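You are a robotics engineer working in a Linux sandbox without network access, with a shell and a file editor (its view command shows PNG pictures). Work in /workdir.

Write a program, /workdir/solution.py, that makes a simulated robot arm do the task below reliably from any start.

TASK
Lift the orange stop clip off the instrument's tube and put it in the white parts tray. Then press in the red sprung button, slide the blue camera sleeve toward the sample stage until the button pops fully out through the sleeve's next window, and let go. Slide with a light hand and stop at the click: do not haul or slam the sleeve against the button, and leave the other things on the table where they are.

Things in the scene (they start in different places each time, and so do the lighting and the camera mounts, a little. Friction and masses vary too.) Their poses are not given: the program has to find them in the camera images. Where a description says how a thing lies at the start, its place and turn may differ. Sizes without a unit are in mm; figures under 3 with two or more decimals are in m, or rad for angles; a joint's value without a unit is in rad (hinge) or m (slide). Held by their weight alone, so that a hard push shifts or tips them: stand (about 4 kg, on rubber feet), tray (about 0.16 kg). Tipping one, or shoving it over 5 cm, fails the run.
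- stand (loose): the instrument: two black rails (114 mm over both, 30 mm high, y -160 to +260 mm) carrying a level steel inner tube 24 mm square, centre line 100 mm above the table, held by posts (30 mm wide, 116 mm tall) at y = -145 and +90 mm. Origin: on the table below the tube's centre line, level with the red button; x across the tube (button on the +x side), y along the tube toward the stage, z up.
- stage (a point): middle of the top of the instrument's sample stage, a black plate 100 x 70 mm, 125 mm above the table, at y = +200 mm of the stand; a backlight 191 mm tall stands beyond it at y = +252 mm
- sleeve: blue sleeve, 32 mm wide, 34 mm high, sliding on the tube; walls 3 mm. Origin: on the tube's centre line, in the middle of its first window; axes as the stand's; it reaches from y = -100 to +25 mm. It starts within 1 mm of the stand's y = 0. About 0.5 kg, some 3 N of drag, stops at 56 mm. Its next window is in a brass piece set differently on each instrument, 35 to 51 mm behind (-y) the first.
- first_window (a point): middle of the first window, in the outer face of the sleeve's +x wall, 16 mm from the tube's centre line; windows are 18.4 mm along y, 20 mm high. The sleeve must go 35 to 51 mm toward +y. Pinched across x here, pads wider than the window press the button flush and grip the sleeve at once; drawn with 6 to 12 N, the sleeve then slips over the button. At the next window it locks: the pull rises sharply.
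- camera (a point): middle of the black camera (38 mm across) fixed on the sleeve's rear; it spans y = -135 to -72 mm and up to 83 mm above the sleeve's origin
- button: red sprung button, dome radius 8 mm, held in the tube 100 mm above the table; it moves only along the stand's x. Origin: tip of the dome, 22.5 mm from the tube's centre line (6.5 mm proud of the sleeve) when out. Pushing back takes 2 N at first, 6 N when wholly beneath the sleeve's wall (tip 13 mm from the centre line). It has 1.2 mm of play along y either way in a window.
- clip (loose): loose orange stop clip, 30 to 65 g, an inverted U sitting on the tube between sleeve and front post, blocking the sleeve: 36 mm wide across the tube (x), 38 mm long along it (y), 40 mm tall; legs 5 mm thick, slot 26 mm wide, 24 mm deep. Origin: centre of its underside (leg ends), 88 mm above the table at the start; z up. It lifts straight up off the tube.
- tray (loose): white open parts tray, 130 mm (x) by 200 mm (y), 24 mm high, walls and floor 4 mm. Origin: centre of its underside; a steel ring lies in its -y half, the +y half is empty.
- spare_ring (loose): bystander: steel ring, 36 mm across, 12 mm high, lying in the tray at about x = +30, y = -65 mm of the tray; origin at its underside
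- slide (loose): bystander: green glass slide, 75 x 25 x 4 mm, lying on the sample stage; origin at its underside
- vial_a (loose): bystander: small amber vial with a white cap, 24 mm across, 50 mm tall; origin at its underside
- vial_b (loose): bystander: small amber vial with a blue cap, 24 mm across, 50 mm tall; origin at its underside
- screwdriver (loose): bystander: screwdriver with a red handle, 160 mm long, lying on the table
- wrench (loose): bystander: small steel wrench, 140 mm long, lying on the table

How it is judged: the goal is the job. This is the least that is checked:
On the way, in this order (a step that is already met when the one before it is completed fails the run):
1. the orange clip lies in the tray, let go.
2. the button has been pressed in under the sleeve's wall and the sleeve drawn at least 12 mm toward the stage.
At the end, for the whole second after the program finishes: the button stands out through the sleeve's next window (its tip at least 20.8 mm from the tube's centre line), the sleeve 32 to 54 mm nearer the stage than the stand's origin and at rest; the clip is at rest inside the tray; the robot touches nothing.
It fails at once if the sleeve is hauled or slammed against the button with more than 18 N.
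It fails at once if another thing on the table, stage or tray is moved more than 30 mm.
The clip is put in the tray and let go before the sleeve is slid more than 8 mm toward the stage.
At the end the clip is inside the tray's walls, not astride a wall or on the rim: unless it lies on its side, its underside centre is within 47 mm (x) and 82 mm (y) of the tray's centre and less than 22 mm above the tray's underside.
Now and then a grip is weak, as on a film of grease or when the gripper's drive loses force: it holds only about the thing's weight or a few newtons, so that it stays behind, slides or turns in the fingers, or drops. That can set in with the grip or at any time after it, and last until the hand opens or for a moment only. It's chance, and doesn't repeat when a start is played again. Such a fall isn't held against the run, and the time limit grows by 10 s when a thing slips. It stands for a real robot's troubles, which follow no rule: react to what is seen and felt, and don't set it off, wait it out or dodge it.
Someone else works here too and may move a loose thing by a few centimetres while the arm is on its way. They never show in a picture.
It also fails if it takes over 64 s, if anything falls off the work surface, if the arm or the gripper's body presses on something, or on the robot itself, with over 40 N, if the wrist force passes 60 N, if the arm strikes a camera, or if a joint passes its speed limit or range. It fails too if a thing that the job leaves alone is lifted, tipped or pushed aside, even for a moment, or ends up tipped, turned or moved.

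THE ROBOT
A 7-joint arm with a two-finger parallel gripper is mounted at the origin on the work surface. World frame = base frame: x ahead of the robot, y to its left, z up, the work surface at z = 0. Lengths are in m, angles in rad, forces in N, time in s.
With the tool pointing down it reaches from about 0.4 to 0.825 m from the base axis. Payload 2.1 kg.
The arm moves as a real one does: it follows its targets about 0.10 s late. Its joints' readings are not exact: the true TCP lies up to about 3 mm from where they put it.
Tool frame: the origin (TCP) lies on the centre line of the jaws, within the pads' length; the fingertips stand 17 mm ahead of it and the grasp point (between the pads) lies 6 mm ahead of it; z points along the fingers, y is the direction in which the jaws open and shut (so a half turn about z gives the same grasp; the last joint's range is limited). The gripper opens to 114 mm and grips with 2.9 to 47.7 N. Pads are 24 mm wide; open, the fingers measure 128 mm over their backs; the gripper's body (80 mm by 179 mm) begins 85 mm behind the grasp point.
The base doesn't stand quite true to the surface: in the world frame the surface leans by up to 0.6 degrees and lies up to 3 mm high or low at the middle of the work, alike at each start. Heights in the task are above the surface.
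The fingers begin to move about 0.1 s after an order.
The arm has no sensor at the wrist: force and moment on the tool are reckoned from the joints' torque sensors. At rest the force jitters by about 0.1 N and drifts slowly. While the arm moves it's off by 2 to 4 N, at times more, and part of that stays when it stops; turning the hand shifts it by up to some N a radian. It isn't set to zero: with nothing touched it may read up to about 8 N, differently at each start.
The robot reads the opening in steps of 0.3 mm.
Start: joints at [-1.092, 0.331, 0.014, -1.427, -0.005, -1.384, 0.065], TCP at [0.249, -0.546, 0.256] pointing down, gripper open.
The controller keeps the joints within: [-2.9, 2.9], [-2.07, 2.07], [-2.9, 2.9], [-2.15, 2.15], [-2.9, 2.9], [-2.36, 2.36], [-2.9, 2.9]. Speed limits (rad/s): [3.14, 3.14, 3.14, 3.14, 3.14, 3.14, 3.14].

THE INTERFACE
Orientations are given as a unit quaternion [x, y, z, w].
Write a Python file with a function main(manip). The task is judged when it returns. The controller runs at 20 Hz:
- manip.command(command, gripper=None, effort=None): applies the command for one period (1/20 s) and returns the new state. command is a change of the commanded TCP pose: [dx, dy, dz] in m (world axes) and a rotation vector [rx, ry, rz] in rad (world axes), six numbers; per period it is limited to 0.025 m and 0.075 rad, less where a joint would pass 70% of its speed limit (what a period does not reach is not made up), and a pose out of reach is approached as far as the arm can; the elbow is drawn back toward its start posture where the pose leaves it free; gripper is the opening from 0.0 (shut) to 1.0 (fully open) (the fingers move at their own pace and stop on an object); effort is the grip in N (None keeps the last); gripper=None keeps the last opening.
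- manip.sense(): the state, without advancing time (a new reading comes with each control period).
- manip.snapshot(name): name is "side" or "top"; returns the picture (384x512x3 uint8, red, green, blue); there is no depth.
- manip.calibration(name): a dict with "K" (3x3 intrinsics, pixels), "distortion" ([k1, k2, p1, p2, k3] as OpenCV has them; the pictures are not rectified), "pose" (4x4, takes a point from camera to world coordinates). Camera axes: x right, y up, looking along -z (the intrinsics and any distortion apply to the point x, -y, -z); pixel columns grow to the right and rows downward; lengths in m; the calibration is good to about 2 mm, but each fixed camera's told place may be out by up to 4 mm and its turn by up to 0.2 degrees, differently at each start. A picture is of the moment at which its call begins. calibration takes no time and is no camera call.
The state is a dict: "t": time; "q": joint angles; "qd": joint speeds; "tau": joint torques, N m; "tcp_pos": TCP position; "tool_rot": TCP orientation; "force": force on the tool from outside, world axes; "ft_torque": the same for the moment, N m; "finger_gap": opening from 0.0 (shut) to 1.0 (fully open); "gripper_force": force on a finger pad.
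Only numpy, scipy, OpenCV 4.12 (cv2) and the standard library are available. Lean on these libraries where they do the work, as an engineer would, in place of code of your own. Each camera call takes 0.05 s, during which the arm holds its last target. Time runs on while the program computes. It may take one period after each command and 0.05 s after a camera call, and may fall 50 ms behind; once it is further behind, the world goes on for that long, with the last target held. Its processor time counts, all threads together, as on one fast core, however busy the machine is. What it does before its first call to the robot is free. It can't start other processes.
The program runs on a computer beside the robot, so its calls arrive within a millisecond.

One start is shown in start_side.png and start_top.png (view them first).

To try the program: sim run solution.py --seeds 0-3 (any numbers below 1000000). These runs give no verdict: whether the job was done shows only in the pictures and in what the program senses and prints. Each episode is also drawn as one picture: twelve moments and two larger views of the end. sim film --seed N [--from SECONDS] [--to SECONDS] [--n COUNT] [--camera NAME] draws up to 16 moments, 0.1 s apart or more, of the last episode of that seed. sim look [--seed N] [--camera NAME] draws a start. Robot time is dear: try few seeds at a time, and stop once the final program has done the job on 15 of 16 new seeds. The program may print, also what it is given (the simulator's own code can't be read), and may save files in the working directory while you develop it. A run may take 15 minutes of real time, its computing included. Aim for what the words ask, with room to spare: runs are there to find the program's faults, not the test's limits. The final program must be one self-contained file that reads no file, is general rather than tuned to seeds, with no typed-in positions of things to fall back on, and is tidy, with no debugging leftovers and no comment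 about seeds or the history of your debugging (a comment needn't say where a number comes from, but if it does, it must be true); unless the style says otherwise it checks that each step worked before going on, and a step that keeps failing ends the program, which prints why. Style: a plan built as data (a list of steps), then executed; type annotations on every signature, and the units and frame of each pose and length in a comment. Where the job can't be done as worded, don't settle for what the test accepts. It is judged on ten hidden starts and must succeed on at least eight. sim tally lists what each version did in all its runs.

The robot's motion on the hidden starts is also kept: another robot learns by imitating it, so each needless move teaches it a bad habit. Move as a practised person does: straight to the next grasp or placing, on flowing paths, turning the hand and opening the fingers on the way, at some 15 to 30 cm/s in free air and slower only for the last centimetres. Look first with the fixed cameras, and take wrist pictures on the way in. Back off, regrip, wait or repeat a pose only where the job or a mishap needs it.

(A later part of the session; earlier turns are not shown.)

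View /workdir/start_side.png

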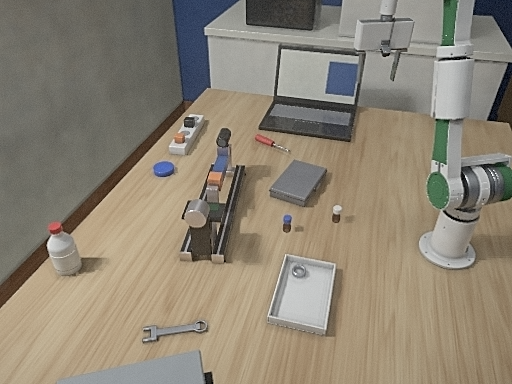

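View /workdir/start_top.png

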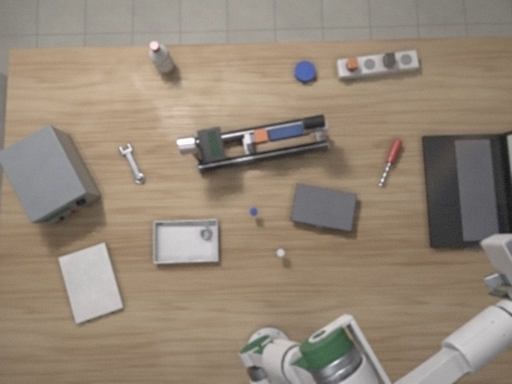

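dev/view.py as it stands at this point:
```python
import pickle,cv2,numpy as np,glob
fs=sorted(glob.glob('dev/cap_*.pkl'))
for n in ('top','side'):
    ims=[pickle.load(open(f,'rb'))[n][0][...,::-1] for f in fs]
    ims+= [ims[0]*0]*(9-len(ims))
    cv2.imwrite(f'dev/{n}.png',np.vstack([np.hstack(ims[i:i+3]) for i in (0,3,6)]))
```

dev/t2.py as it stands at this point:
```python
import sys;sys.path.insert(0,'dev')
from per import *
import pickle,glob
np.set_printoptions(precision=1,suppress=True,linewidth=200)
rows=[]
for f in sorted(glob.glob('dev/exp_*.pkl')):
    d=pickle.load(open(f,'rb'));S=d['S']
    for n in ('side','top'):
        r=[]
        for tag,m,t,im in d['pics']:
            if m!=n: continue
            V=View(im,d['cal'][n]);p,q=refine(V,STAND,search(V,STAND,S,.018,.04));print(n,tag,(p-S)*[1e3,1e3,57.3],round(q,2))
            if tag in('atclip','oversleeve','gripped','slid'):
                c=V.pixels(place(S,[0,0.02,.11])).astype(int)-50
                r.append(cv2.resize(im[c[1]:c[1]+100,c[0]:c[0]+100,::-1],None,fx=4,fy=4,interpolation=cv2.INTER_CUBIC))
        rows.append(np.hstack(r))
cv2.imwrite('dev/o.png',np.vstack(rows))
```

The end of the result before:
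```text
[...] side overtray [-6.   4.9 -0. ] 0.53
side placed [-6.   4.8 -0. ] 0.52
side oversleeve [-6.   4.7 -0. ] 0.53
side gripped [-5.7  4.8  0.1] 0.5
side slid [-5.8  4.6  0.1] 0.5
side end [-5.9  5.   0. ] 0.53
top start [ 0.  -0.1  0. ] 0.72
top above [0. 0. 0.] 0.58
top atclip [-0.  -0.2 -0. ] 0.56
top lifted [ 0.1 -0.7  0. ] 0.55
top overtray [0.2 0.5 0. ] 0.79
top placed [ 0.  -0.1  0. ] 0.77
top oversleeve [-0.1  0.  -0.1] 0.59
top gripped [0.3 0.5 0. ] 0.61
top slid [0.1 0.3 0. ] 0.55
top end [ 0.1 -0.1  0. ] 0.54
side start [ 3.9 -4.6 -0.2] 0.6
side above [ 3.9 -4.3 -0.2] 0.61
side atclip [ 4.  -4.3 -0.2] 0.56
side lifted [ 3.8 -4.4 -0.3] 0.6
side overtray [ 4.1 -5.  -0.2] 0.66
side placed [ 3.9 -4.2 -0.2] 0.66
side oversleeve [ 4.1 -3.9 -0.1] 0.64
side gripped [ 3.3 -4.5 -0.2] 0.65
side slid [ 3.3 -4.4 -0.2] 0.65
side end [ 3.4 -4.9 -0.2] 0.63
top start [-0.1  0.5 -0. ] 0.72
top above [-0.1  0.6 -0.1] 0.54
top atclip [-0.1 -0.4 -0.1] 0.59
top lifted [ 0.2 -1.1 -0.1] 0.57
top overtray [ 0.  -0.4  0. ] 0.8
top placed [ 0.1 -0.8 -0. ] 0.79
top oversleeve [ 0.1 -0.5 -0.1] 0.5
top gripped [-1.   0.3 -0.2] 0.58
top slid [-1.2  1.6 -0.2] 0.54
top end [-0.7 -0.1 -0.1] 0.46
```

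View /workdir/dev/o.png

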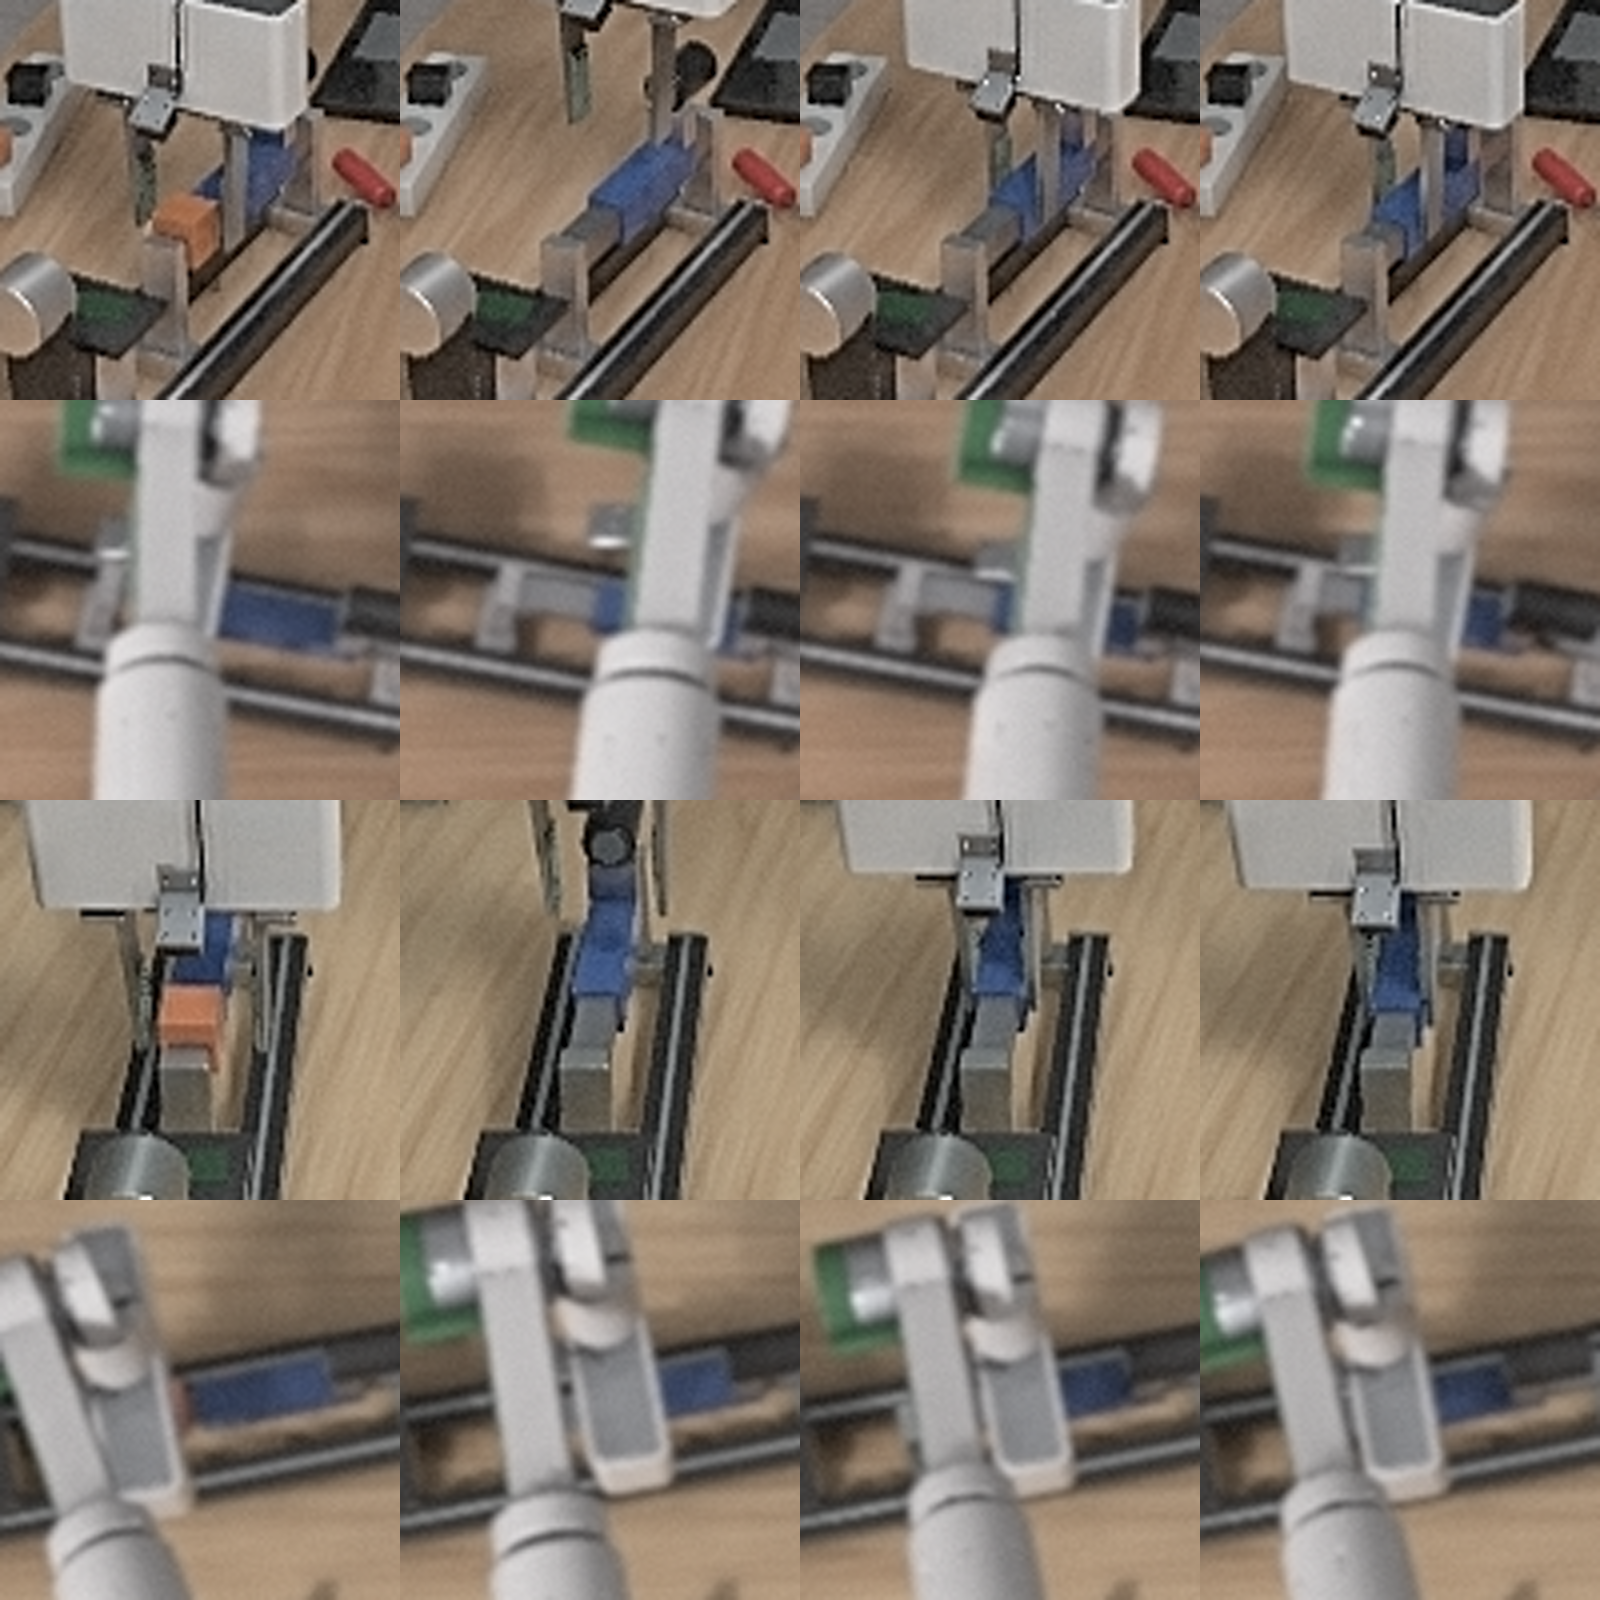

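```bash
cd /workdir; cat > solution.py <<'E'
"""Put the stop clip in the parts tray, then slide the camera sleeve to its next window.

Units are m, rad, N and s throughout. Frames and poses:
  world         the robot's base frame, z up from the table.
  pose          [x, y, yaw] of the stand's or the tray's own frame, in the world frame.
  hand pose     [x, y, z, heading] of the grasp point in the world frame, fingers pointing
                down; heading is the direction in which the jaws open.
  hand frame    origin at the grasp point, x along the jaws' travel, z up.
"""
from __future__ import annotations

import itertools
from collections import Counter, deque
from dataclasses import dataclass
from typing import Any, Callable, Iterable, Sequence

import cv2
import numpy as np
from numpy.typing import ArrayLike
from scipy.spatial.transform import Rotation

Array = np.ndarray

# The robot.
PERIOD = 0.05                         # s
START_TCP = (0.249, -0.546, 0.256)    # m, world: the controller's first target
GRASP_AHEAD = 0.006                   # m, from the TCP to the grasp point
FINGERTIP = 0.011                     # m, from the grasp point to the fingertips
FULL_OPENING = 0.114                  # m
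REACH = (0.40, 0.82)                  # m from the base axis

# The things.
TUBE_HEIGHT = 0.100                   # m above the table, the tube's centre line
CLIP_SIZE = 0.038                     # m, the clip taken as a cube
CLIP_SEAT_HEIGHT = 0.108              # m above the table, the seated clip's centre
CLIP_TRAY_HEIGHT = 0.024              # m above the table, its centre when in the tray
SLEEVE_WIDTH = 0.032                  # m
SLEEVE_FRONT = 0.025                  # m, y in the sleeve's frame
NEXT_WINDOW = (0.032, 0.054)          # m, the sleeve's travel along the stand's y at the click

# The motions.
OPENING = 0.066                       # m between the pads, around the clip or the sleeve
CRUISE, VERTICAL, CREEP = 0.27, 0.16, 0.03   # m/s
TURN_RATE = 0.9                       # rad/s
MARGIN = 0.020                        # m kept from obstacles in free air
CLUTTER_TOP = 0.050                   # m above the table, the tallest loose thing
LOOK_AT = (0.26, 0.14, 0.065)         # m from a goal, where it is looked at again
BUMP_FORCE = 12.0                     # N
TOUCH_FORCE = 3.0                     # N
CENTRING_GRIP, CLIP_GRIP, SLEEVE_GRIP = 5.0, 15.0, 25.0   # N
PINCH_AT = (-0.002, -0.006, 0.003)    # m, y in the sleeve's frame; the next one after a jam
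SLIDE_SPEED = 0.018                   # m/s
MAX_PULL = 15.0                       # N
CLICK_RISE = 4.0                      # N above the sleeve's running drag


class StepFailed(Exception):
    """A step's check did not pass; the message says why."""


# ---------------------------------------------------------------- geometry

def to_world(pose: ArrayLike, points: ArrayLike) -> Array:
    """Points (m, ... x 3) of a pose's frame, in the world frame."""
    x, y, yaw = pose
    c, s = np.cos(yaw), np.sin(yaw)
    return np.asarray(points, float) @ np.array([[c, s, 0], [-s, c, 0], [0, 0, 1]]) + [x, y, 0]


def to_local(pose: ArrayLike, points: ArrayLike) -> Array:
    """World points (m, ... x 3), in a pose's frame."""
    return to_world([0, 0, -pose[2]], np.asarray(points, float) - [pose[0], pose[1], 0])


def axes(yaw: float) -> Array:
    """Rows: the x, y and z axes of a frame turned by yaw (rad), in the world frame."""
    return to_world([0, 0, yaw], np.eye(3))


def shifted(pose: Array, move: ArrayLike) -> Array:
    """A pose after the move [dx, dy, dyaw] (m, rad) in its own frame."""
    return np.append(to_world(pose, [move[0], move[1], 0])[:2], pose[2] + move[2])


def wrap(angle: float, period: float = 2 * np.pi) -> float:
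    """The angle (rad) brought to within half a period of zero."""
    return (angle + period / 2) % period - period / 2


def grid(*values: Iterable[float]) -> Array:
    """Every combination of the values, one a row."""
    return np.stack(np.meshgrid(*values, indexing="ij"), -1).reshape(-1, len(values))


# ---------------------------------------------------------------- pictures

LIGHT, COOL, RED = range(3)
STEP, RIDGE = (-1.0, 0.0, 1.0), (-0.5, 1.0, -0.5)


class View:
    """One picture as maps of brightness, log(blue/red) and log(red/green), each taken
    relative to the table's wood so that the lighting drops out."""

    def __init__(self, manip: Any, camera: str) -> None:
        image, calibration = manip.snapshot(camera), manip.calibration(camera)
        self.intrinsics = np.asarray(calibration["K"], float)
        self.distortion = np.asarray(calibration["distortion"], float)
        mount = np.asarray(calibration["pose"], float)
        self.eye = mount[:3, 3]                       # m, world
        self.basis = mount[:3, :3] * [1, -1, -1]      # OpenCV's camera axes, world
        r, g, b = cv2.split(cv2.GaussianBlur(image.astype(np.float32), (0, 0), 0.7) + 10)
        light, cool, red = r + g + b, cv2.log(b / r), cv2.log(r / g)
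        middle = np.s_[128:320:4, 128:384:4]
        self.maps = (light / np.median(light[middle]), cool - np.median(cool[middle]),
                     red - np.median(red[middle]))

    def pixels(self, points: Array) -> Array:
        """Where world points (m, ... x 3) lie in the picture (pixels)."""
        local = (points - self.eye) @ self.basis
        flat = local[..., :2] / local[..., 2:]
        r2 = (flat ** 2).sum(-1, keepdims=True)
        k1, k2, _, _, k3 = self.distortion
        flat = flat * (1 + r2 * (k1 + r2 * (k2 + r2 * k3)))
        return flat * np.diag(self.intrinsics)[:2] + self.intrinsics[:2, 2]

    def rays(self, pixels: ArrayLike) -> Array:
        """Unit lines of sight (world) through pixels."""
        flat = cv2.undistortPoints(np.asarray(pixels, float).reshape(-1, 1, 2),
                                   self.intrinsics, self.distortion).reshape(-1, 2)
        rays = np.c_[flat, np.ones(len(flat))] @ self.basis.T
        return rays / np.linalg.norm(rays, axis=1, keepdims=True)

    def on_level(self, pixels: ArrayLike, height: float) -> Array:
        """World points (m) seen at pixels, given their height (m) above the table."""
        rays = self.rays(pixels)
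        return self.eye + rays * (height - self.eye[2]) / rays[:, 2:]

    def sample(self, channel: int, pixels: Array) -> Array:
        """A map's values at pixels (... x 2)."""
        where = np.asarray(pixels, np.float32).reshape(-1, pixels.shape[-2], 2)
        values = cv2.remap(self.maps[channel], where, None, cv2.INTER_LINEAR,
                           borderMode=cv2.BORDER_REPLICATE)
        return values.reshape(pixels.shape[:-1])


def blobs(mask: Array, least: int, most: int) -> list[Array]:
    """The pixels of each connected patch whose area (pixels) is within the bounds."""
    _, labels, stats, _ = cv2.connectedComponentsWithStats(mask.astype(np.uint8))
    return [np.argwhere(labels[y:y + h, x:x + w] == label)[:, ::-1] + [x, y]
            for label, (x, y, w, h, area) in enumerate(stats) if label and least <= area <= most]


@dataclass(frozen=True)
class Edge:
    """A straight feature of a thing; positions in m, in the thing's own frame."""
    start: tuple[float, ...]
    end: tuple[float, ...]
    normal: tuple[float, float]       # level; a STEP rises along it
    channel: int
    profile: tuple[float, ...]
    contrast: float                   # the response that counts as clearly seen
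    span: float = 0.005               # m between the profile's samples

    def points(self) -> Array:
        """Sample points (m, the thing's frame)."""
        length = np.linalg.norm(np.subtract(self.end, self.start))
        return np.linspace(self.start, self.end, int(np.clip(length / 0.012, 4, 20)))

    def response(self, view: View, pose: Array, moves: Array) -> Array:
        """How well each point shows (columns) after each small move of the pose (rows)."""
        points = self.points()
        probes = points + 0.01 * np.vstack([np.zeros(3), np.eye(3)[:2], -np.eye(3)[:2]])[:, None]
        at, *near = view.pixels(to_world(pose, probes))
        per_x, per_y = (near[0] - near[2]) / 0.02, (near[1] - near[3]) / 0.02   # pixels/m
        x, y = points[:, :1], points[:, 1:2]
        terms = np.stack([at, per_x, per_y, x * per_x + y * per_y, x * per_y - y * per_x])
        weights = np.c_[np.ones(len(moves)), moves[:, :2], np.cos(moves[:, 2]) - 1, np.sin(moves[:, 2])]
        pixels = np.einsum("mk,knc->mnc", weights.astype(np.float32), terms.astype(np.float32))
        across = ((self.normal[0] * per_x + self.normal[1] * per_y) * self.span).astype(np.float32)
        return sum(weight * view.sample(self.channel, pixels + side * across)
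                   for side, weight in zip((-1, 0, 1), self.profile) if weight) / self.contrast


def match(view: View, edges: Sequence[Edge], pose: Array, moves: Array) -> Array:
    """How well the edges show, 1 at best, after each move (m, rad, own frame) of the pose."""
    return np.mean([np.clip(edge.response(view, pose, moves), -0.3, 1).mean(1) for edge in edges], 0)


def fit(view: View, edges: Sequence[Edge], guess: Array, reach: float, turn: float) -> tuple[Array, float]:
    """The best pose within reach (m) and turn (rad) of the guess, and its match: a grid
    search, then robust least squares on the edge points' offsets."""
    steps = np.arange(-reach, reach + 1e-6, 0.006)
    moves = grid(steps, steps, np.arange(-turn, turn + 1e-6, 0.04))
    pose = shifted(guess, moves[match(view, edges, guess, moves).argmax()])
    slopes = np.array([[*edge.normal, x * edge.normal[1] - y * edge.normal[0]]
                       for edge in edges for x, y, _ in edge.points()])
    for window in (0.008, 0.005, 0.004):              # m either side of each edge
        offsets = np.linspace(-window, window, 17)
        responses = np.hstack([edge.response(view, pose, np.outer(offsets, [*edge.normal, 0]))
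                               for edge in edges])
        found = offsets[responses.argmax(0)]
        seen = (responses.max(0) > 0.5) & (np.abs(found) < window)
        move = np.zeros(3)
        for _ in range(4):
            weighted = slopes.T * seen / (1 + ((found - slopes @ move) * 3 / window) ** 2)
            move = np.linalg.solve(weighted @ slopes + np.diag([0.1, 0.1, 0.001]), weighted @ found)
        pose = shifted(pose, move)
    return pose, float(match(view, edges, pose, np.zeros((1, 3)))[0])


def stand_edges(travel: float) -> list[Edge]:
    """The instrument's features, with the sleeve at travel (m along the stand's y)."""
    front, rear = SLEEVE_FRONT + travel, travel - 0.076
    return [
        # The rails: their bright strips, the far one's outer edge, the near one's end.
        Edge((-0.042, -0.15, 0.03), (-0.042, 0.04, 0.03), (1, 0), LIGHT, RIDGE, 0.12, 0.009),
        Edge((-0.042, 0.05, 0.03), (-0.042, 0.25, 0.03), (1, 0), LIGHT, RIDGE, 0.12, 0.009),
        Edge((0.042, 0.105, 0.03), (0.042, 0.15, 0.03), (1, 0), LIGHT, RIDGE, 0.12, 0.009),
        Edge((0.057, -0.05, 0.03), (0.057, 0.14, 0.03), (1, 0), LIGHT, STEP, 0.2),
        Edge((-0.054, -0.16, 0.03), (-0.03, -0.16, 0.03), (0, -1), LIGHT, STEP, 0.2),
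        # The stage.
        Edge((0.05, 0.172, 0.125), (0.05, 0.228, 0.125), (1, 0), LIGHT, STEP, 0.2),
        Edge((-0.045, 0.165, 0.125), (0.045, 0.165, 0.125), (0, -1), LIGHT, STEP, 0.2),
        Edge((-0.045, 0.235, 0.125), (0.045, 0.235, 0.125), (0, 1), LIGHT, STEP, 0.2),
        # The outline of the sleeve's blue.
        Edge((-0.012, front, 0.117), (0.012, front, 0.117), (0, -1), COOL, STEP, 0.25),
        Edge((-0.012, rear, 0.117), (0.012, rear, 0.117), (0, 1), COOL, STEP, 0.2),
        Edge((0.016, rear + 0.015, 0.117), (0.016, front - 0.005, 0.117), (-1, 0), COOL, STEP, 0.2),
        Edge((-0.016, rear + 0.015, 0.083), (-0.016, front - 0.005, 0.083), (1, 0), COOL, STEP, 0.2),
    ]


def tray_edges(view: View, pose: Array) -> list[Edge]:
    """The tray's outline: the foot of a wall that faces the camera, else its rim."""
    eye = to_local(pose, view.eye)
    edges = []
    for (nx, ny), out, half in (((1, 0), 0.066, 0.09), ((-1, 0), 0.066, 0.09),
                                ((0, 1), 0.101, 0.055), ((0, -1), 0.101, 0.055)):   # m, tray
        height = 0.0 if eye[0] * nx + eye[1] * ny > out else 0.024
        start, end = ((nx * out - ny * along, ny * out + nx * along, height) for along in (-half, half))
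        edges.append(Edge(start, end, (-nx, -ny), COOL, STEP, 0.12, 0.006))
    return edges


def find_stand(top: View) -> Array:
    """The stand's pose, starting from the long blue patch of its sleeve."""
    best, best_match = None, 0.4
    for patch in blobs(top.maps[COOL] > 0.45, 120, 900):
        points = top.on_level(patch, 0.11)[:, :2]
        centre = points.mean(0)
        _, spread, directions = np.linalg.svd(points - centre, full_matrices=False)
        if spread[0] < 1.5 * spread[1]:
            continue
        for along in (directions[0], -directions[0]):
            guess = np.append(centre + 0.025 * along, np.arctan2(-along[0], along[1]))
            pose, quality = fit(top, stand_edges(0.0), guess, 0.018, 0.12)
            if quality > best_match:
                best, best_match = pose, quality
    if best is None:
        raise StepFailed("the instrument is not to be seen")
    return best


def find_tray(top: View) -> Array:
    """The tray's pose: a white patch of its outline, turned so that the ring is at -y."""
    floor = grid(np.linspace(-0.045, 0.045, 7), np.linspace(-0.08, 0.08, 9), [0.004])   # m, tray
    ring = grid(np.linspace(0.014, 0.046, 9), np.linspace(-0.081, -0.049, 9), [0.012])  # m, tray
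    pale = ((top.maps[COOL] > 0.13) & (top.maps[LIGHT] > 0.8)).astype(np.uint8)
    best, best_score = None, 1.6
    for patch in blobs(cv2.morphologyEx(pale, cv2.MORPH_OPEN, np.ones((5, 5))), 800, 6000):
        centre, (a, b), angle = cv2.minAreaRect(top.on_level(patch, 0.012)[:, :2].astype(np.float32))
        if not REACH[0] - 0.12 < np.hypot(*centre) < REACH[1]:
            continue
        guess = np.array([*centre, np.radians(angle) + (np.pi / 2 if a > b else 0)])
        pose, quality = fit(top, tray_edges(top, guess), guess, 0.042, 0.16)
        white = np.median(top.sample(LIGHT, top.pixels(to_world(pose, floor))))
        for turned in (pose, pose + [0, 0, np.pi]):
            patch_light = top.sample(LIGHT, top.pixels(to_world(turned, ring))).reshape(9, 9)
            texture = min(np.abs(np.diff(patch_light, axis=axis)).mean() for axis in (0, 1))
            score = quality + min(white, 1.1) + 5 * min(texture, 0.12)
            if score > best_score:
                best, best_score = np.append(turned[:2], wrap(turned[2])), score
    if best is None:
        raise StepFailed("the tray is not to be seen")
    return best


def orange_patches(view: View) -> list[Array]:
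    """The pixels of each patch of the clip's colour."""
    light, cool, red = view.maps
    return blobs((red > 0.11) & (cool + red < 0.04) & (light > 0.4), 35, 900)


def sight_miss(view: View, patch: Array, point: Array) -> float:
    """How far (m) the line of sight to a patch passes from a world point (m)."""
    return float(np.linalg.norm(np.cross(view.rays(patch.mean(0))[0], point - view.eye)))


def find_clip(top: View, side: View, near: Array, within: float) -> Array | None:
    """The clip's [x, y, z, yaw] (its centre, world; yaw to within a quarter turn) if both
    cameras see it within a level distance (m) of the world point near (m)."""
    best = None
    for upper, lower in itertools.product(orange_patches(top), orange_patches(side)):
        down, across = top.rays(upper.mean(0))[0], side.rays(lower.mean(0))[0]
        depth = np.linalg.lstsq(np.c_[down, -across], side.eye - top.eye, rcond=None)[0][0]
        centre = top.eye + depth * down
        size = np.sqrt(len(upper)) * depth / top.intrinsics[0, 0]
        distance = np.hypot(*(centre - near)[:2])
        if (sight_miss(side, lower, centre) < 0.018 and 0 < centre[2] < 0.22
                and 0.8 < size / CLIP_SIZE < 1.5 and distance < within):
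            best, within = np.append(centre, cube_yaw(top, upper, centre)), distance
    return best


def cube_yaw(view: View, patch: Array, centre: Array) -> float:
    """The yaw (rad, world) at which a clip-sized cube at centre (m, world) best covers a patch."""
    corners = grid(*[(-CLIP_SIZE / 2, CLIP_SIZE / 2)] * 3)
    yaws = np.radians(np.arange(-45, 45, 5))
    spill = []
    for yaw in yaws:
        hull = cv2.convexHull(view.pixels(centre + corners @ axes(yaw)).astype(np.float32))
        depth = np.array([cv2.pointPolygonTest(hull, pixel, True) for pixel in patch.astype(float).tolist()])
        spill.append(np.exp(-depth).sum())
    return float(yaws[np.argmin(spill)])


def sleeve_travel(side: View, stand: Array) -> float:
    """The sleeve's travel (m along the stand's y), from where the blue on its top ends."""
    travels = np.arange(-0.008, 0.0621, 0.001)
    edge = Edge((-0.008, SLEEVE_FRONT, 0.1145), (0.010, SLEEVE_FRONT, 0.1145), (0, -1), COOL, STEP, 1.0, 0.007)
    return float(travels[edge.response(side, stand, np.outer(travels, [0, 1, 0])).mean(1).argmax()])


# ---------------------------------------------------------------- the scene

class Scene:
    """What is known of the things. Each is also kept as the side camera places it: that
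    camera sees under the hand, and comparing it with itself cancels its mounting error."""

    def __init__(self, top: View, side: View) -> None:
        self.first_top = top
        self.travel = 0.0                             # m, the sleeve along the stand's y
        by_top = find_stand(top)
        self.stand_by_side, _ = fit(side, stand_edges(0.0), by_top, 0.012, 0.0)
        # The side camera looks along the tube, so it says little about the place along it.
        gap = to_local(by_top, np.append(self.stand_by_side[:2], 0))
        self.stand = shifted(by_top, [0.5 * gap[0], 0.2 * gap[1], 0.5 * (self.stand_by_side[2] - by_top[2])])
        self.tray = find_tray(top)
        self.tray_by_side, _ = fit(side, tray_edges(side, self.tray), self.tray, 0.018, 0.0)
        clip = find_clip(top, side, to_world(by_top, [0, 0.053, 0]), 0.02)
        if clip is None:
            raise StepFailed("the clip is not to be seen on the tube")
        self.seat = to_local(by_top, clip[:3])[1]     # m, the seated clip's y on the stand
        self.loose_clip: Array | None = None          # [x, y, z, yaw], world, once off its seat

    def clip(self) -> Array:
        """The clip's [x, y, z, yaw] (its centre, world) when last it lay still."""
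        if self.loose_clip is not None:
            return self.loose_clip
        return np.append(to_world(self.stand, [0, self.seat, CLIP_SEAT_HEIGHT]), self.stand[2])

    def in_tray(self, point: Array) -> bool:
        """Whether a clip centred at a world point (m) lies inside the tray."""
        return bool(np.all(np.abs(to_local(self.tray, point)) < [0.046, 0.081, 0.038]))

    def follow_stand(self, side: View) -> bool:
        """Takes in any move of the stand; tells whether there was one."""
        move = displacement(side, stand_edges(self.travel), self.stand_by_side)
        if move is not None:
            self.stand, self.stand_by_side = self.stand + move, self.stand_by_side + move
            print(f"the instrument has moved by {1000 * np.hypot(*move[:2]):.0f} mm")
        return move is not None

    def follow_tray(self, side: View) -> bool:
        """Takes in any move of the tray; tells whether there was one."""
        move = displacement(side, tray_edges(side, self.tray_by_side), self.tray_by_side)
        if move is not None:
            self.tray, self.tray_by_side = self.tray + move, self.tray_by_side + move
            print(f"the tray has moved by {1000 * np.hypot(*move[:2]):.0f} mm")
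        return move is not None

    def clearance(self, points: Array) -> Array:
        """The distance (m) from each world point (m, ... x 3) to the instrument or the tray's walls."""
        # Obstacles as columns standing on the table: x0, y0, x1, y1, top (m, own frame).
        instrument = [(-0.057, -0.160, 0.057, 0.260, 0.030),                  # rails
                      (-0.018, -0.160, 0.023, 0.100, 0.118),                  # tube, sleeve, posts
                      (-0.020, -0.135, 0.020, self.travel - 0.072, 0.183),    # camera
                      (-0.050, 0.165, 0.050, 0.235, 0.130),                   # stage
                      (-0.030, 0.222, 0.030, 0.285, 0.191)]                   # backlight
        walls = [(-0.065, -0.1, -0.061, 0.1, 0.024), (0.061, -0.1, 0.065, 0.1, 0.024),
                 (-0.065, -0.1, 0.065, -0.096, 0.024), (-0.065, 0.096, 0.065, 0.1, 0.024)]
        distances = []
        for pose, columns in ((self.stand, instrument), (self.tray, walls)):
            local = to_local(pose, points)
            distances += [np.linalg.norm(local - np.clip(local, (x0, y0, -1), (x1, y1, top)), axis=-1)
                          for x0, y0, x1, y1, top in columns]
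        return np.min(distances, 0)


def displacement(view: View, edges: Sequence[Edge], pose: Array) -> Array | None:
    """The change [dx, dy, dyaw] (world) of a thing's pose, or None if it is where it was."""
    found, quality = fit(view, edges, pose, 0.06, 0.2)
    return found - pose if quality > max(0.35, match(view, edges, pose, np.zeros((1, 3)))[0] + 0.12) else None


# ---------------------------------------------------------------- the arm

# The hand's lowest points (m, hand frame): open fingers, the gripper's body, and the bracket on it.
FINGERS = grid([-OPENING / 2 - 0.008, -OPENING / 2, OPENING / 2, OPENING / 2 + 0.008],
               [-0.012, 0.012], [-FINGERTIP])
HAND = np.vstack([FINGERS, grid(np.linspace(-0.09, 0.09, 7), [-0.04, 0, 0.04], [0.085]),
                  grid([-0.012, 0.012], [0.08], [0.07])])
# The same with the clip's underside, allowing for its slipping down in the fingers.
LADEN_HAND = np.vstack([HAND, grid([-0.02, 0.02], [-0.02, 0.02], [-0.04])])


def outline(poses: Array, shape: Array) -> Array:
    """A shape's points (m, hand frame) in the world frame, for each of the hand poses."""
    return np.array([pose[:3] + shape @ axes(pose[3]) for pose in poses])


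def raised(pose: Array, height: float) -> Array:
    """The hand pose at another height (m above the table)."""
    return np.array([pose[0], pose[1], height, pose[3]])


@dataclass(frozen=True)
class Leg:
    """A straight piece of a route."""
    end: Array        # hand pose
    speed: float      # m/s


def route(scene: Scene, start: Array, goal: Array, shape: Array, rise: float, drop: float) -> list[Leg]:
    """The shortest clear way up, across and down between two hand poses, going up by at
    least rise (m) and coming down by at least drop (m)."""
    lowest = CLUTTER_TOP + MARGIN - shape[:, 2].min()
    extra = (0.0, 0.02, 0.04, 0.07, 0.10)             # m
    ways = [(raised(start, max(start[2] + rise, lowest) + a), raised(goal, max(goal[2] + drop, lowest) + b))
            for a, b in itertools.product(extra, extra)]
    lengths = [up[2] + over[2] + np.linalg.norm((over - up)[:3]) for up, over in ways]
    for index in np.argsort(lengths):
        up, over = ways[index]
        if scene.clearance(outline(np.linspace(up, over, 24), shape)).min() >= MARGIN:
            return [Leg(up, VERTICAL), Leg(over, CRUISE), Leg(goal, VERTICAL)]
    raise StepFailed("there is no clear way for the hand")


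class Path:
    """A point runs along the legs; the hand follows a moving average of it, which rounds
    the corners and eases the starts and stops."""
    TICK = PERIOD / 2                                 # s
    WINDOW = np.hanning(20)[1:-1]

    def __init__(self, start: Array, legs: Iterable[Leg]) -> None:
        self.legs = deque(legs)
        self.trail = deque([start] * len(self.WINDOW), len(self.WINDOW))   # hand poses

    def finished(self) -> bool:
        """Whether the hand's target has come to rest at the end."""
        return not self.legs and np.array_equal(self.trail[0], self.trail[-1])

    def goal(self) -> Array:
        """The hand pose at the end."""
        return self.legs[-1].end if self.legs else self.trail[-1]

    def advance(self, ticks: int) -> Array:
        """The hand pose some ticks further on."""
        for _ in range(ticks):
            lead, time_left = self.trail[-1], self.TICK
            while self.legs and time_left > 0:
                way = self.legs[0].end - lead
                duration = max(np.linalg.norm(way[:3]) / self.legs[0].speed, abs(way[3]) / TURN_RATE)
                lead = self.legs.popleft().end if duration <= time_left else lead + way * time_left / duration
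                time_left -= duration
            self.trail.append(lead)
        return np.average(self.trail, 0, self.WINDOW)


class Arm:
    """The arm and gripper, commanded in hand poses."""

    def __init__(self, manip: Any) -> None:
        self.manip = manip
        self.state = manip.sense()
        self.target = np.append(np.subtract(START_TCP, [0, 0, GRASP_AHEAD]), self.pose()[3])   # hand pose
        self.forces = deque([np.asarray(self.state["force"])] * 10, 10)                        # N, world

    def pose(self) -> Array:
        """The measured hand pose."""
        jaws = Rotation.from_quat(self.state["tool_rot"]).apply([0, -1, 0])
        return np.append(np.subtract(self.state["tcp_pos"], [0, 0, GRASP_AHEAD]), np.arctan2(jaws[1], jaws[0]))

    def gap(self) -> float:
        """The distance between the pads (m)."""
        return self.state["finger_gap"] * FULL_OPENING

    def force(self, readings: int) -> Array:
        """The mean of the latest force readings (N, world)."""
        return np.mean(list(self.forces)[-readings:], 0)

    def jolt(self) -> Array:
        """The force (N, world) over what it was a moment ago, which cancels the reading's bias."""
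        return self.forces[-1] - np.median(list(self.forces)[:-3], 0)

    def send(self, target: Array, opening: float | None = None, effort: float | None = None) -> None:
        """One period toward a hand pose, with the fingers' opening (m) and grip (N)."""
        change = target - self.target
        self.state = self.manip.command([*change[:3], 0.0, 0.0, change[3]],
                                        None if opening is None else opening / FULL_OPENING, effort)
        self.target = np.array(target)
        self.forces.append(np.asarray(self.state["force"]))

    def halt(self) -> None:
        """Stops where the hand is, rather than at the target that it lags behind."""
        self.send(np.append(self.pose()[:3], self.target[3]))

    def move(self, plan: Callable[[Array], list[Leg]], opening: float | None = None,
             look: Callable[[View], bool] | None = None, stop: Callable[[], bool] | None = None) -> None:
        """Follows the legs that plan gives from a hand pose. On the way look is shown side
        pictures, and the way is planned anew if it says so; stop may end the move early."""
        path = Path(self.target, plan(self.target))
        looks = deque(LOOK_AT if look else ())
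        looked = False
        while not path.finished():
            remaining = np.linalg.norm((path.goal() - self.target)[:3])
            due = bool(looks) and remaining < looks[0] and not looked
            # A picture costs a period, which is made up just before and just after it.
            self.send(path.advance(3 if due or looked else 2), opening)
            looked = due
            try:
                if stop and stop():
                    self.halt()
                    return
                if np.linalg.norm(self.jolt()) > BUMP_FORCE:
                    self.halt()
                    path = Path(self.target, [])
                    raise StepFailed("the hand bumped into something")
                if due:
                    while looks and remaining < looks[0]:
                        looks.popleft()
                    if look(View(self.manip, "side")):
                        if len(path.legs) < 3 and remaining < LOOK_AT[1]:
                            path = Path(self.target, [])
                        path.legs = deque(plan(path.trail[-1]))
                        looks.append(LOOK_AT[-1])
            except StepFailed:
                path.legs.clear()
                while not path.finished():
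                    self.send(path.advance(2))
                raise

    def close(self, effort: float) -> None:
        """Closes the fingers lightly, giving way along the jaws so that the hand centres
        itself on the thing instead of shoving it, then grips with effort (N)."""
        jaws = np.append(axes(self.target[3])[0], 0)
        gaps = [self.gap()]
        for period in range(30):
            give = 0.7 * ((self.pose() - self.target) @ jaws) if period > 3 else 0.0
            slowed = len(gaps) > 5 and gaps[-2] - gaps[-1] < 0.001
            self.send(self.target + give * jaws, 0.0, effort if slowed else CENTRING_GRIP)
            gaps.append(self.gap())
            if period > 5 and np.ptp(gaps[-4:]) < 0.0005:
                return

    def open(self) -> None:
        """Opens the fingers until they stand clear of what they held."""
        for _ in range(20):
            if self.gap() > OPENING - 0.012:
                return
            self.send(self.target, OPENING)
        raise StepFailed("the fingers do not open")


# ---------------------------------------------------------------- the job

def headings(position: Array, yaw: float) -> list[float]:
    """The two headings (rad, world) square to yaw that the last joint can take at a world position (m)."""
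    middle = np.arctan2(position[1], position[0]) + np.radians(30)
    return [middle + wrap(yaw + turn - middle, np.pi) for turn in (0, np.pi / 2)]


class Job:
    """The steps of the job; each raises StepFailed if its check does not pass."""

    def __init__(self, manip: Any) -> None:
        self.manip = manip
        self.arm = Arm(manip)
        self.scene: Scene
        self.clip_done = False
        self.clip_last_at = np.zeros(3)               # m, world
        self.jams = 0
        self.rest_force = np.zeros(3)                 # N, world: the reading with nothing touched

    def survey(self) -> None:
        """Finds the instrument, the clip and the tray."""
        self.scene = Scene(View(self.manip, "top"), View(self.manip, "side"))

    def clip_grasp(self) -> Array:
        """The hand pose for gripping the clip where it lies."""
        scene, clip = self.scene, self.scene.clip()
        if scene.loose_clip is None:
            return clip
        if not REACH[0] - 0.03 < np.hypot(*clip[:2]) < REACH[1]:
            raise StepFailed("the clip lies out of reach")
        poses = np.array([[*(clip[:2] + aside * axes(heading)[1, :2]), max(clip[2], 0.020) + up, heading]
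                          for heading in headings(clip, clip[3])
                          for aside in (0.0, -0.007, 0.007) for up in (0.002, 0.010)])
        room = scene.clearance(outline(poses, HAND)).min(1)
        under_fingers = scene.first_top.pixels(outline(poses, FINGERS))
        clutter = (np.abs(scene.first_top.sample(COOL, under_fingers)) > 0.15).mean(1)
        cost = (-np.minimum(room, 0.012) + 0.008 * clutter + 0.3 * np.linalg.norm(poses[:, :3] - clip[:3], axis=1)
                + 0.001 * np.abs(poses[:, 3] - self.arm.target[3]))
        if room[cost.argmin()] < 0.002:
            raise StepFailed("the fingers cannot get at the clip where it lies")
        return poses[cost.argmin()]

    def grasp_clip(self) -> None:
        """Comes down around the clip and grips it."""
        arm, scene = self.arm, self.scene

        def plan(start: Array) -> list[Leg]:
            return route(scene, start, self.clip_grasp(), HAND, 0.0, 0.055)

        self.clip_last_at = scene.clip()[:3]
        arm.move(plan, OPENING, scene.follow_stand)
        arm.close(CLIP_GRIP)
        # A toppled clip may be caught by its bridge alone.
        if not (0.033 if scene.loose_clip is None else 0.012) < arm.gap() < 0.048:
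            raise StepFailed(f"the fingers closed to {1000 * arm.gap():.0f} mm, not on the clip")
        if scene.loose_clip is None:
            # The hand has centred itself on the tube, which places it better than the cameras do.
            scene.stand = shifted(scene.stand, [to_local(scene.stand, arm.pose()[:3])[0], 0, 0])

    def tray_spot(self) -> Array:
        """The hand pose for setting the clip down in the tray's empty half."""
        scene, heading = self.scene, self.arm.target[3]
        offsets = grid([0.0, -0.012, 0.012], [0.04, 0.02, 0.0, 0.055], [CLIP_TRAY_HEIGHT])   # m, tray
        spots = to_world(scene.tray, offsets)
        poses = np.array([[*spot, option] for spot in spots for option in headings(spot, scene.tray[2])])
        room = scene.clearance(outline(poses, HAND)).min(1)
        cost = (-10 * np.minimum(room, 0.016) + np.linalg.norm(poses[:, :3] - spots[0], axis=1)
                + 5 * np.maximum(REACH[0] + 0.01 - np.hypot(*poses[:, :2].T), 0)
                + 0.04 * np.abs(poses[:, 3] - heading))
        return poses[cost.argmin()]

    def place_clip(self) -> None:
        """Lifts the clip, carries it to the tray, sets it down by feel and lets go."""
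        arm, scene = self.arm, self.scene
        held, picked_at = arm.gap(), arm.target[2]

        def plan(start: Array) -> list[Leg]:
            spot = self.tray_spot()
            rise = 0.068 if np.array_equal(start[:2], self.clip_last_at[:2]) else 0.0
            return [*route(scene, start, raised(spot, spot[2] + 0.012), LADEN_HAND, rise, 0.0),
                    Leg(raised(spot, spot[2] - 0.005), CREEP)]

        def landed() -> bool:
            if arm.gap() < min(held - 0.008, 0.028):
                raise StepFailed("the clip slipped out of the fingers")
            self.clip_last_at = arm.pose()[:3]
            low = scene.in_tray(self.clip_last_at - [0, 0, 0.012])
            return low and arm.jolt()[2] > TOUCH_FORCE

        self.clip_last_at = arm.target[:3]
        arm.move(plan, look=scene.follow_tray, stop=landed)
        arm.open()
        scene.loose_clip = arm.pose()
        self.clip_done = True

    def search_for_clip(self) -> None:
        """After a mishap: lets go and finds where the clip has come to rest."""
        arm, scene = self.arm, self.scene
        self.clip_done = False
        arm.open()
        side = View(self.manip, "side")
        scene.follow_tray(side)
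        if (scene.loose_clip is None and arm.target[2] > CLIP_SEAT_HEIGHT + 0.04
                and any(sight_miss(side, patch, scene.clip()[:3]) < 0.010 for patch in orange_patches(side))):
            return
        for swing in (0.0, -0.4, 0.4):                # rad about the base, out of the cameras' way
            if swing:
                bearing = np.arctan2(self.clip_last_at[1], self.clip_last_at[0]) + swing
                aside = np.array([0.5 * np.cos(bearing), 0.5 * np.sin(bearing), 0.24, arm.target[3]])

                def plan(start: Array) -> list[Leg]:
                    return route(scene, start, aside, HAND, 0.0, 0.0)

                arm.move(plan, OPENING)
            first, clip = (find_clip(View(self.manip, "top"), View(self.manip, "side"), self.clip_last_at, 0.25)
                           for _ in range(2))
            if first is not None and clip is not None and np.linalg.norm((clip - first)[:3]) < 0.004:
                x, y, z = to_local(scene.stand, clip[:3])
                seated = abs(x) < 0.009 and 0.038 < y < 0.068 and abs(z - CLIP_SEAT_HEIGHT) < 0.011
                scene.loose_clip, scene.seat = (None, y) if seated else (clip, scene.seat)
                self.clip_done = scene.in_tray(clip[:3])
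                return
        raise StepFailed("the clip is not to be seen")

    def pinch_pose(self) -> Array:
        """The hand pose astride the sleeve's first window."""
        along = self.scene.travel + PINCH_AT[self.jams % len(PINCH_AT)]
        return np.append(to_world(self.scene.stand, [0, along, TUBE_HEIGHT]), self.scene.stand[2])

    def reach_sleeve(self) -> None:
        """Goes astride the sleeve, and sees on the way that the clip lies in the tray."""
        scene = self.scene
        sightings = []

        def plan(start: Array) -> list[Leg]:
            return route(scene, start, self.pinch_pose(), HAND, 0.0, 0.052)

        def look(side: View) -> bool:
            spots = [side.on_level(patch.mean(0), CLIP_TRAY_HEIGHT + 0.004)[0] for patch in orange_patches(side)]
            sightings.append(any(np.all(np.abs(to_local(scene.tray_by_side, spot))[:2] < [0.048, 0.086])
                                 for spot in spots))
            return scene.follow_stand(side)

        self.arm.move(plan, OPENING, look)
        if not any(sightings[-2:]):
            raise StepFailed("the clip is not to be seen in the tray")

    def pinch_sleeve(self) -> None:
        """Pinches the sleeve across its first window, which presses the button flush."""
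        arm = self.arm
        for _ in range(2):
            arm.send(arm.target)
        self.rest_force = arm.force(2)
        arm.close(SLEEVE_GRIP)
        if abs(arm.gap() - SLEEVE_WIDTH) > 0.0015:
            raise StepFailed(f"the fingers closed to {1000 * arm.gap():.1f} mm, not flush on the sleeve")

    def seen_travel(self) -> float:
        """The sleeve's travel (m along the stand's y) in a new picture."""
        return sleeve_travel(View(self.manip, "side"), self.scene.stand_by_side)

    def slide_sleeve(self) -> None:
        """Draws the sleeve toward the stage until it stalls and the pull rises: the click.

        The arm is a soft spring sideways, so the target runs ahead of the hand; it is held
        back when the sleeve darts forward on clearing the button."""
        arm, scene = self.arm, self.scene
        along = axes(scene.stand[2])[1]
        origin = arm.pose()[:3] @ along - scene.travel
        travels = [scene.travel] * 6                  # m, the sleeve as the hand feels it
        drags = []                                    # N, the pull while running free
        next_look = scene.travel + 0.012              # m
        for _ in range(round(10 / PERIOD)):
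            load = arm.force(2) - self.rest_force
            pull, travel = -load @ along, travels[-1]
            speed = (travel - travels[-3]) / (2 * PERIOD)
            if travel > 0.014 and speed > 0.4 * SLIDE_SPEED:
                drags.append(pull)
            stalled = travel - travels[-5] < 0.001
            drag = np.median(drags[-12:]) if len(drags) > 3 else 6.0
            if pull > MAX_PULL or (travel > NEXT_WINDOW[0] - 0.004 and stalled and pull > drag + CLICK_RISE):
                break
            if travel > next_look:
                next_look += 0.011
                seen = self.seen_travel()
                if travel - seen > 0.008 or seen > NEXT_WINDOW[1] + 0.006:
                    raise StepFailed("the fingers slid along the sleeve")
            rate = np.clip(SLIDE_SPEED + 0.7 * (SLIDE_SPEED - speed), -SLIDE_SPEED, 2 * SLIDE_SPEED)
            yield_z = 0.00002 * (load[2] - np.clip(load[2], -2, 2))   # m, to keep weight off the tube
            arm.send(arm.target + np.append(rate * PERIOD * along + [0, 0, yield_z], 0))
            travels.append(arm.pose()[:3] @ along - origin)
        else:
            raise StepFailed("no click was felt")
        self.ease_off()
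        scene.travel = self.seen_travel()
        if scene.travel < NEXT_WINDOW[0] - 0.004:
            self.jams += 1
            raise StepFailed(f"the sleeve jammed after {1000 * scene.travel:.0f} mm")
        print(f"click after {1000 * travels[-1]:.1f} mm (seen: {1000 * scene.travel:.0f} mm) "
              f"at {pull:.1f} N, running drag {drag:.1f} N")

    def ease_off(self) -> None:
        """Takes the pull off the sleeve, so that the hand does not spring forward on opening."""
        arm = self.arm
        along = np.append(axes(self.scene.stand[2])[1], 0)
        lead = (arm.target - arm.pose()) @ along
        for share in (0.3, 0.3, 0.2, 0.1, 0.1):
            arm.send(arm.target - share * lead * along)

    def regrip_sleeve(self) -> None:
        """After a mishap: lets go and brings the open fingers back to the first window."""
        self.ease_off()
        self.arm.open()
        seen = self.seen_travel()
        self.scene.travel = seen if seen > 0.005 else 0.0

        def plan(_: Array) -> list[Leg]:
            return [Leg(self.pinch_pose(), VERTICAL / 2)]

        self.arm.move(plan, OPENING)

    def let_go(self) -> None:
        """Opens, lifts the hand clear, and sees that the sleeve stays at its next window."""
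        def plan(start: Array) -> list[Leg]:
            return [Leg(raised(start, TUBE_HEIGHT + 0.06), VERTICAL)]

        self.arm.open()
        self.arm.move(plan, OPENING)
        seen = self.seen_travel()
        if not NEXT_WINDOW[0] - 0.003 < seen < NEXT_WINDOW[1] + 0.003:
            raise StepFailed(f"the sleeve stands at {1000 * seen:.0f} mm, not at its next window")

    def clip_is_done(self) -> bool:
        """Whether the clip lies in the tray already."""
        return self.clip_done


@dataclass(frozen=True)
class Step:
    """One step of the plan, and what is done if it fails."""
    name: str
    action: Callable[[Job], None]
    tries: int
    recover: Callable[[Job], None] | None = None      # run after a failure
    resume: str | None = None                         # the step to go on from; by default this one
    skip_if: Callable[[Job], bool] | None = None


PLAN = [
    Step("survey", Job.survey, 3),
    Step("grasp the clip", Job.grasp_clip, 4, Job.search_for_clip, skip_if=Job.clip_is_done),
    Step("put the clip in the tray", Job.place_clip, 4, Job.search_for_clip, "grasp the clip", Job.clip_is_done),
    Step("reach for the sleeve", Job.reach_sleeve, 3, Job.search_for_clip, "grasp the clip"),
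    Step("pinch the button in", Job.pinch_sleeve, 4, Job.regrip_sleeve),
    Step("slide to the click", Job.slide_sleeve, 5, Job.regrip_sleeve, "pinch the button in"),
    Step("let go", Job.let_go, 2, Job.regrip_sleeve, "pinch the button in"),
]


def main(manip: Any) -> None:
    """Carries out the plan; a step that keeps failing ends the program."""
    job, failures = Job(manip), Counter()
    names = [step.name for step in PLAN]
    index = 0
    while index < len(PLAN):
        step = PLAN[index]
        try:
            if not (step.skip_if and step.skip_if(job)):
                step.action(job)
            index += 1
        except StepFailed as failure:
            failures[step.name] += 1
            print(f"{step.name}: {failure}")
            try:
                if failures[step.name] >= step.tries:
                    raise StepFailed(f"it has failed {step.tries} times")
                if step.recover:
                    step.recover(job)
            except StepFailed as reason:
                print(f"giving up on '{step.name}': {reason}")
                return
            index = names.index(step.resume or step.name)
    print("done: the clip is in the tray and the sleeve is locked at its next window")
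E
cat > dev/off.py <<'E'
import sys;sys.path.insert(0,'.')
from solution import *
import pickle,glob,time
np.set_printoptions(precision=3,suppress=True,linewidth=200)
class M:
    def __init__(s,im,cal): s.im,s.cal=im,cal
    def snapshot(s,n): return s.im
    def calibration(s,n): return s.cal
def V(im,cal): return View(M(im,cal),'')
Z=np.zeros((1,3))
if __name__=='__main__':
  for f in sorted(glob.glob('dev/cap_*.pkl')):
    d=pickle.load(open(f,'rb'));t=time.process_time();top,side=V(d['top'][0],d['topc']),V(d['side'][0],d['sidec'])
    s=Scene(top,side);t1=time.process_time();s2=V(d['side'][1],d['sidec']);a=s.follow_stand(s2);t2=time.process_time();b=s.follow_tray(s2);t3=time.process_time()
    c=find_clip(top,side,s.clip()[:3],.1)
    print(s.stand,s.tray,round(s.seat,4),c-s.clip(),a,b,np.array([t1-t,t2-t1,t3-t2]),match(top,stand_edges(0),find_stand(top),Z),match(side,stand_edges(0),s.stand_by_side,Z),match(top,tray_edges(top,s.tray),s.tray,Z),[len(p) for p in orange_patches(top)],[len(p) for p in orange_patches(side)])
    for mv in ([.03,0,0],[0,.03,0],[0,-.04,.1],[.02,.02,-.15],[0,.012,0]):
        r=[displacement(s2,stand_edges(0),s.stand_by_side+mv),displacement(s2,tray_edges(s2,s.tray_by_side),s.tray_by_side+mv)]
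        print('   ',[None if x is None else round(float(np.hypot(*(x+mv)[:2])*1e3),1) for x in r],end='')
    print()
  for f in sorted(glob.glob('dev/exp_*.pkl')):
    d=pickle.load(open(f,'rb'));P=d['pics'];s=Scene(V(P[0][3],d['cal']['top']),V(P[1][3],d['cal']['side']))
    for tag,n,t,im in P:
        if n=='side': v=V(im,d['cal'][n]);print(tag,round(sleeve_travel(v,s.stand_by_side)*1e3),s.follow_stand(v),s.follow_tray(v),[len(p) for p in orange_patches(v)])
E
python3 dev/off.py
```

```text
[ 0.64  -0.161 -0.192] [ 0.401 -0.259  0.045] 0.0557 [ 0.006 -0.002  0.001  0.105] False False [0.141 0.041 0.016] [0.872] [0.56] [1.] [74, 205, 110] [76, 37, 203, 41, 40]
    [0.2, 0.4]    [0.1, 0.4]    [0.3, 0.5]    [0.1, 0.1]    [0.1, 0.3]
[0.597 0.002 0.033] [ 0.446 -0.231  0.05 ] 0.0515 [-0.003  0.002  0.006  0.142] False False [0.126 0.044 0.013] [0.883] [0.68] [1.] [85, 152, 87] [79, 55, 217]
    [0.9, 0.3]    [2.6, 0.3]    [0.2, 0.5]    [0.3, 0.3]    [None, 0.4]
[0.594 0.1   0.181] [ 0.324  0.277 -0.032] 0.0509 [-0.003  0.002  0.011  0.255] False False [0.07  0.028 0.009] [0.834] [0.631] [1.] [88, 181, 79] [86, 69, 200]
    [8.5, 0.4]    [8.5, 0.4]    [8.5, 0.4]    [8.7, 0.4]    [2.9, 0.3]
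[ 0.597 -0.154 -0.164] [ 0.366  0.231 -0.021] 0.0514 [ 0.002  0.001  0.001 -0.098] False False [0.079 0.027 0.009] [0.921] [0.617] [1.] [72, 193] [72, 78, 193]
    [1.3, 0.3]    [6.5, 0.2]    [6.3, 0.2]    [0.5, 0.3]    [None, 0.2]
[ 0.631 -0.002 -0.085] [0.443 0.119 0.073] 0.0501 [ 0.002  0.    -0.     0.085] False False [0.089 0.039 0.013] [0.879] [0.662] [1.] [88, 203, 126] [84, 95, 258]
    [0.6, 0.1]    [0.3, 0.2]    [0.2, 0.2]    [0.4, 0.1]    [0.1, 0.1]
[ 0.665 -0.078 -0.167] [ 0.413 -0.201  0.091] 0.0513 [ 0.003  0.     0.003 -0.095] False False [0.075 0.027 0.01 ] [0.887] [0.547] [1.] [73, 167, 109] [75, 95, 241, 63]
    [0.4, 0.1]    [4.7, 0.1]    [0.6, 0.4]    [0.7, 0.2]    [0.3, None]
[ 0.589 -0.103 -0.05 ] [0.425 0.243 0.058] 0.053 [-0.003  0.002  0.008  0.137] False False [0.084 0.024 0.009] [0.854] [0.663] [1.] [68, 142, 102] [78, 69, 189, 40, 42]
    [0.1, 0.4]    [0.1, 0.4]    [0.1, 0.3]    [0.2, 0.3]    [0.7, 0.5]
[ 0.652 -0.029 -0.109] [0.507 0.19  0.005] 0.0567 [-0.001  0.     0.003  0.109] False False [0.12  0.045 0.015] [0.856] [0.656] [1.] [76, 139, 63] [75, 223]
    [0.6, 8.7]    [0.5, 10.3]    [0.3, 8.5]    [0.1, 8.5]    [0.8, None]
start -8 False False [76, 37, 205, 39, 39]
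above -8 False False [76, 38, 206, 41, 38]
atclip -8 False False [77, 37, 205, 43, 36]
lifted -2 False False [212, 77, 37, 39, 36]
overtray 4 False False [193, 76, 37, 40, 39]
placed 4 False False [76, 37, 106, 39, 36]
oversleeve 4 False False [76, 37, 106, 40, 38]
gripped 3 False False [76, 37, 107, 41, 37]
slid 30 False False [76, 38, 108, 41, 39]
end 34 False False [76, 35, 107, 39, 38]
start -8 False False [86, 82, 36, 198, 38]
above -8 False False [86, 82, 36, 196, 37]
atclip -8 False False [83, 79, 38, 220, 40]
lifted 4 False False [73, 213, 43]
overtray 7 False False [87, 89, 327]
placed 7 False False [86, 72, 41, 294]
oversleeve 7 False False [86, 77, 36, 46, 290]
gripped 7 False False [73, 78, 36, 38, 290]
slid 21 False False [77, 84, 39, 42, 291]
end 23 False False [76, 36, 39, 290]
```

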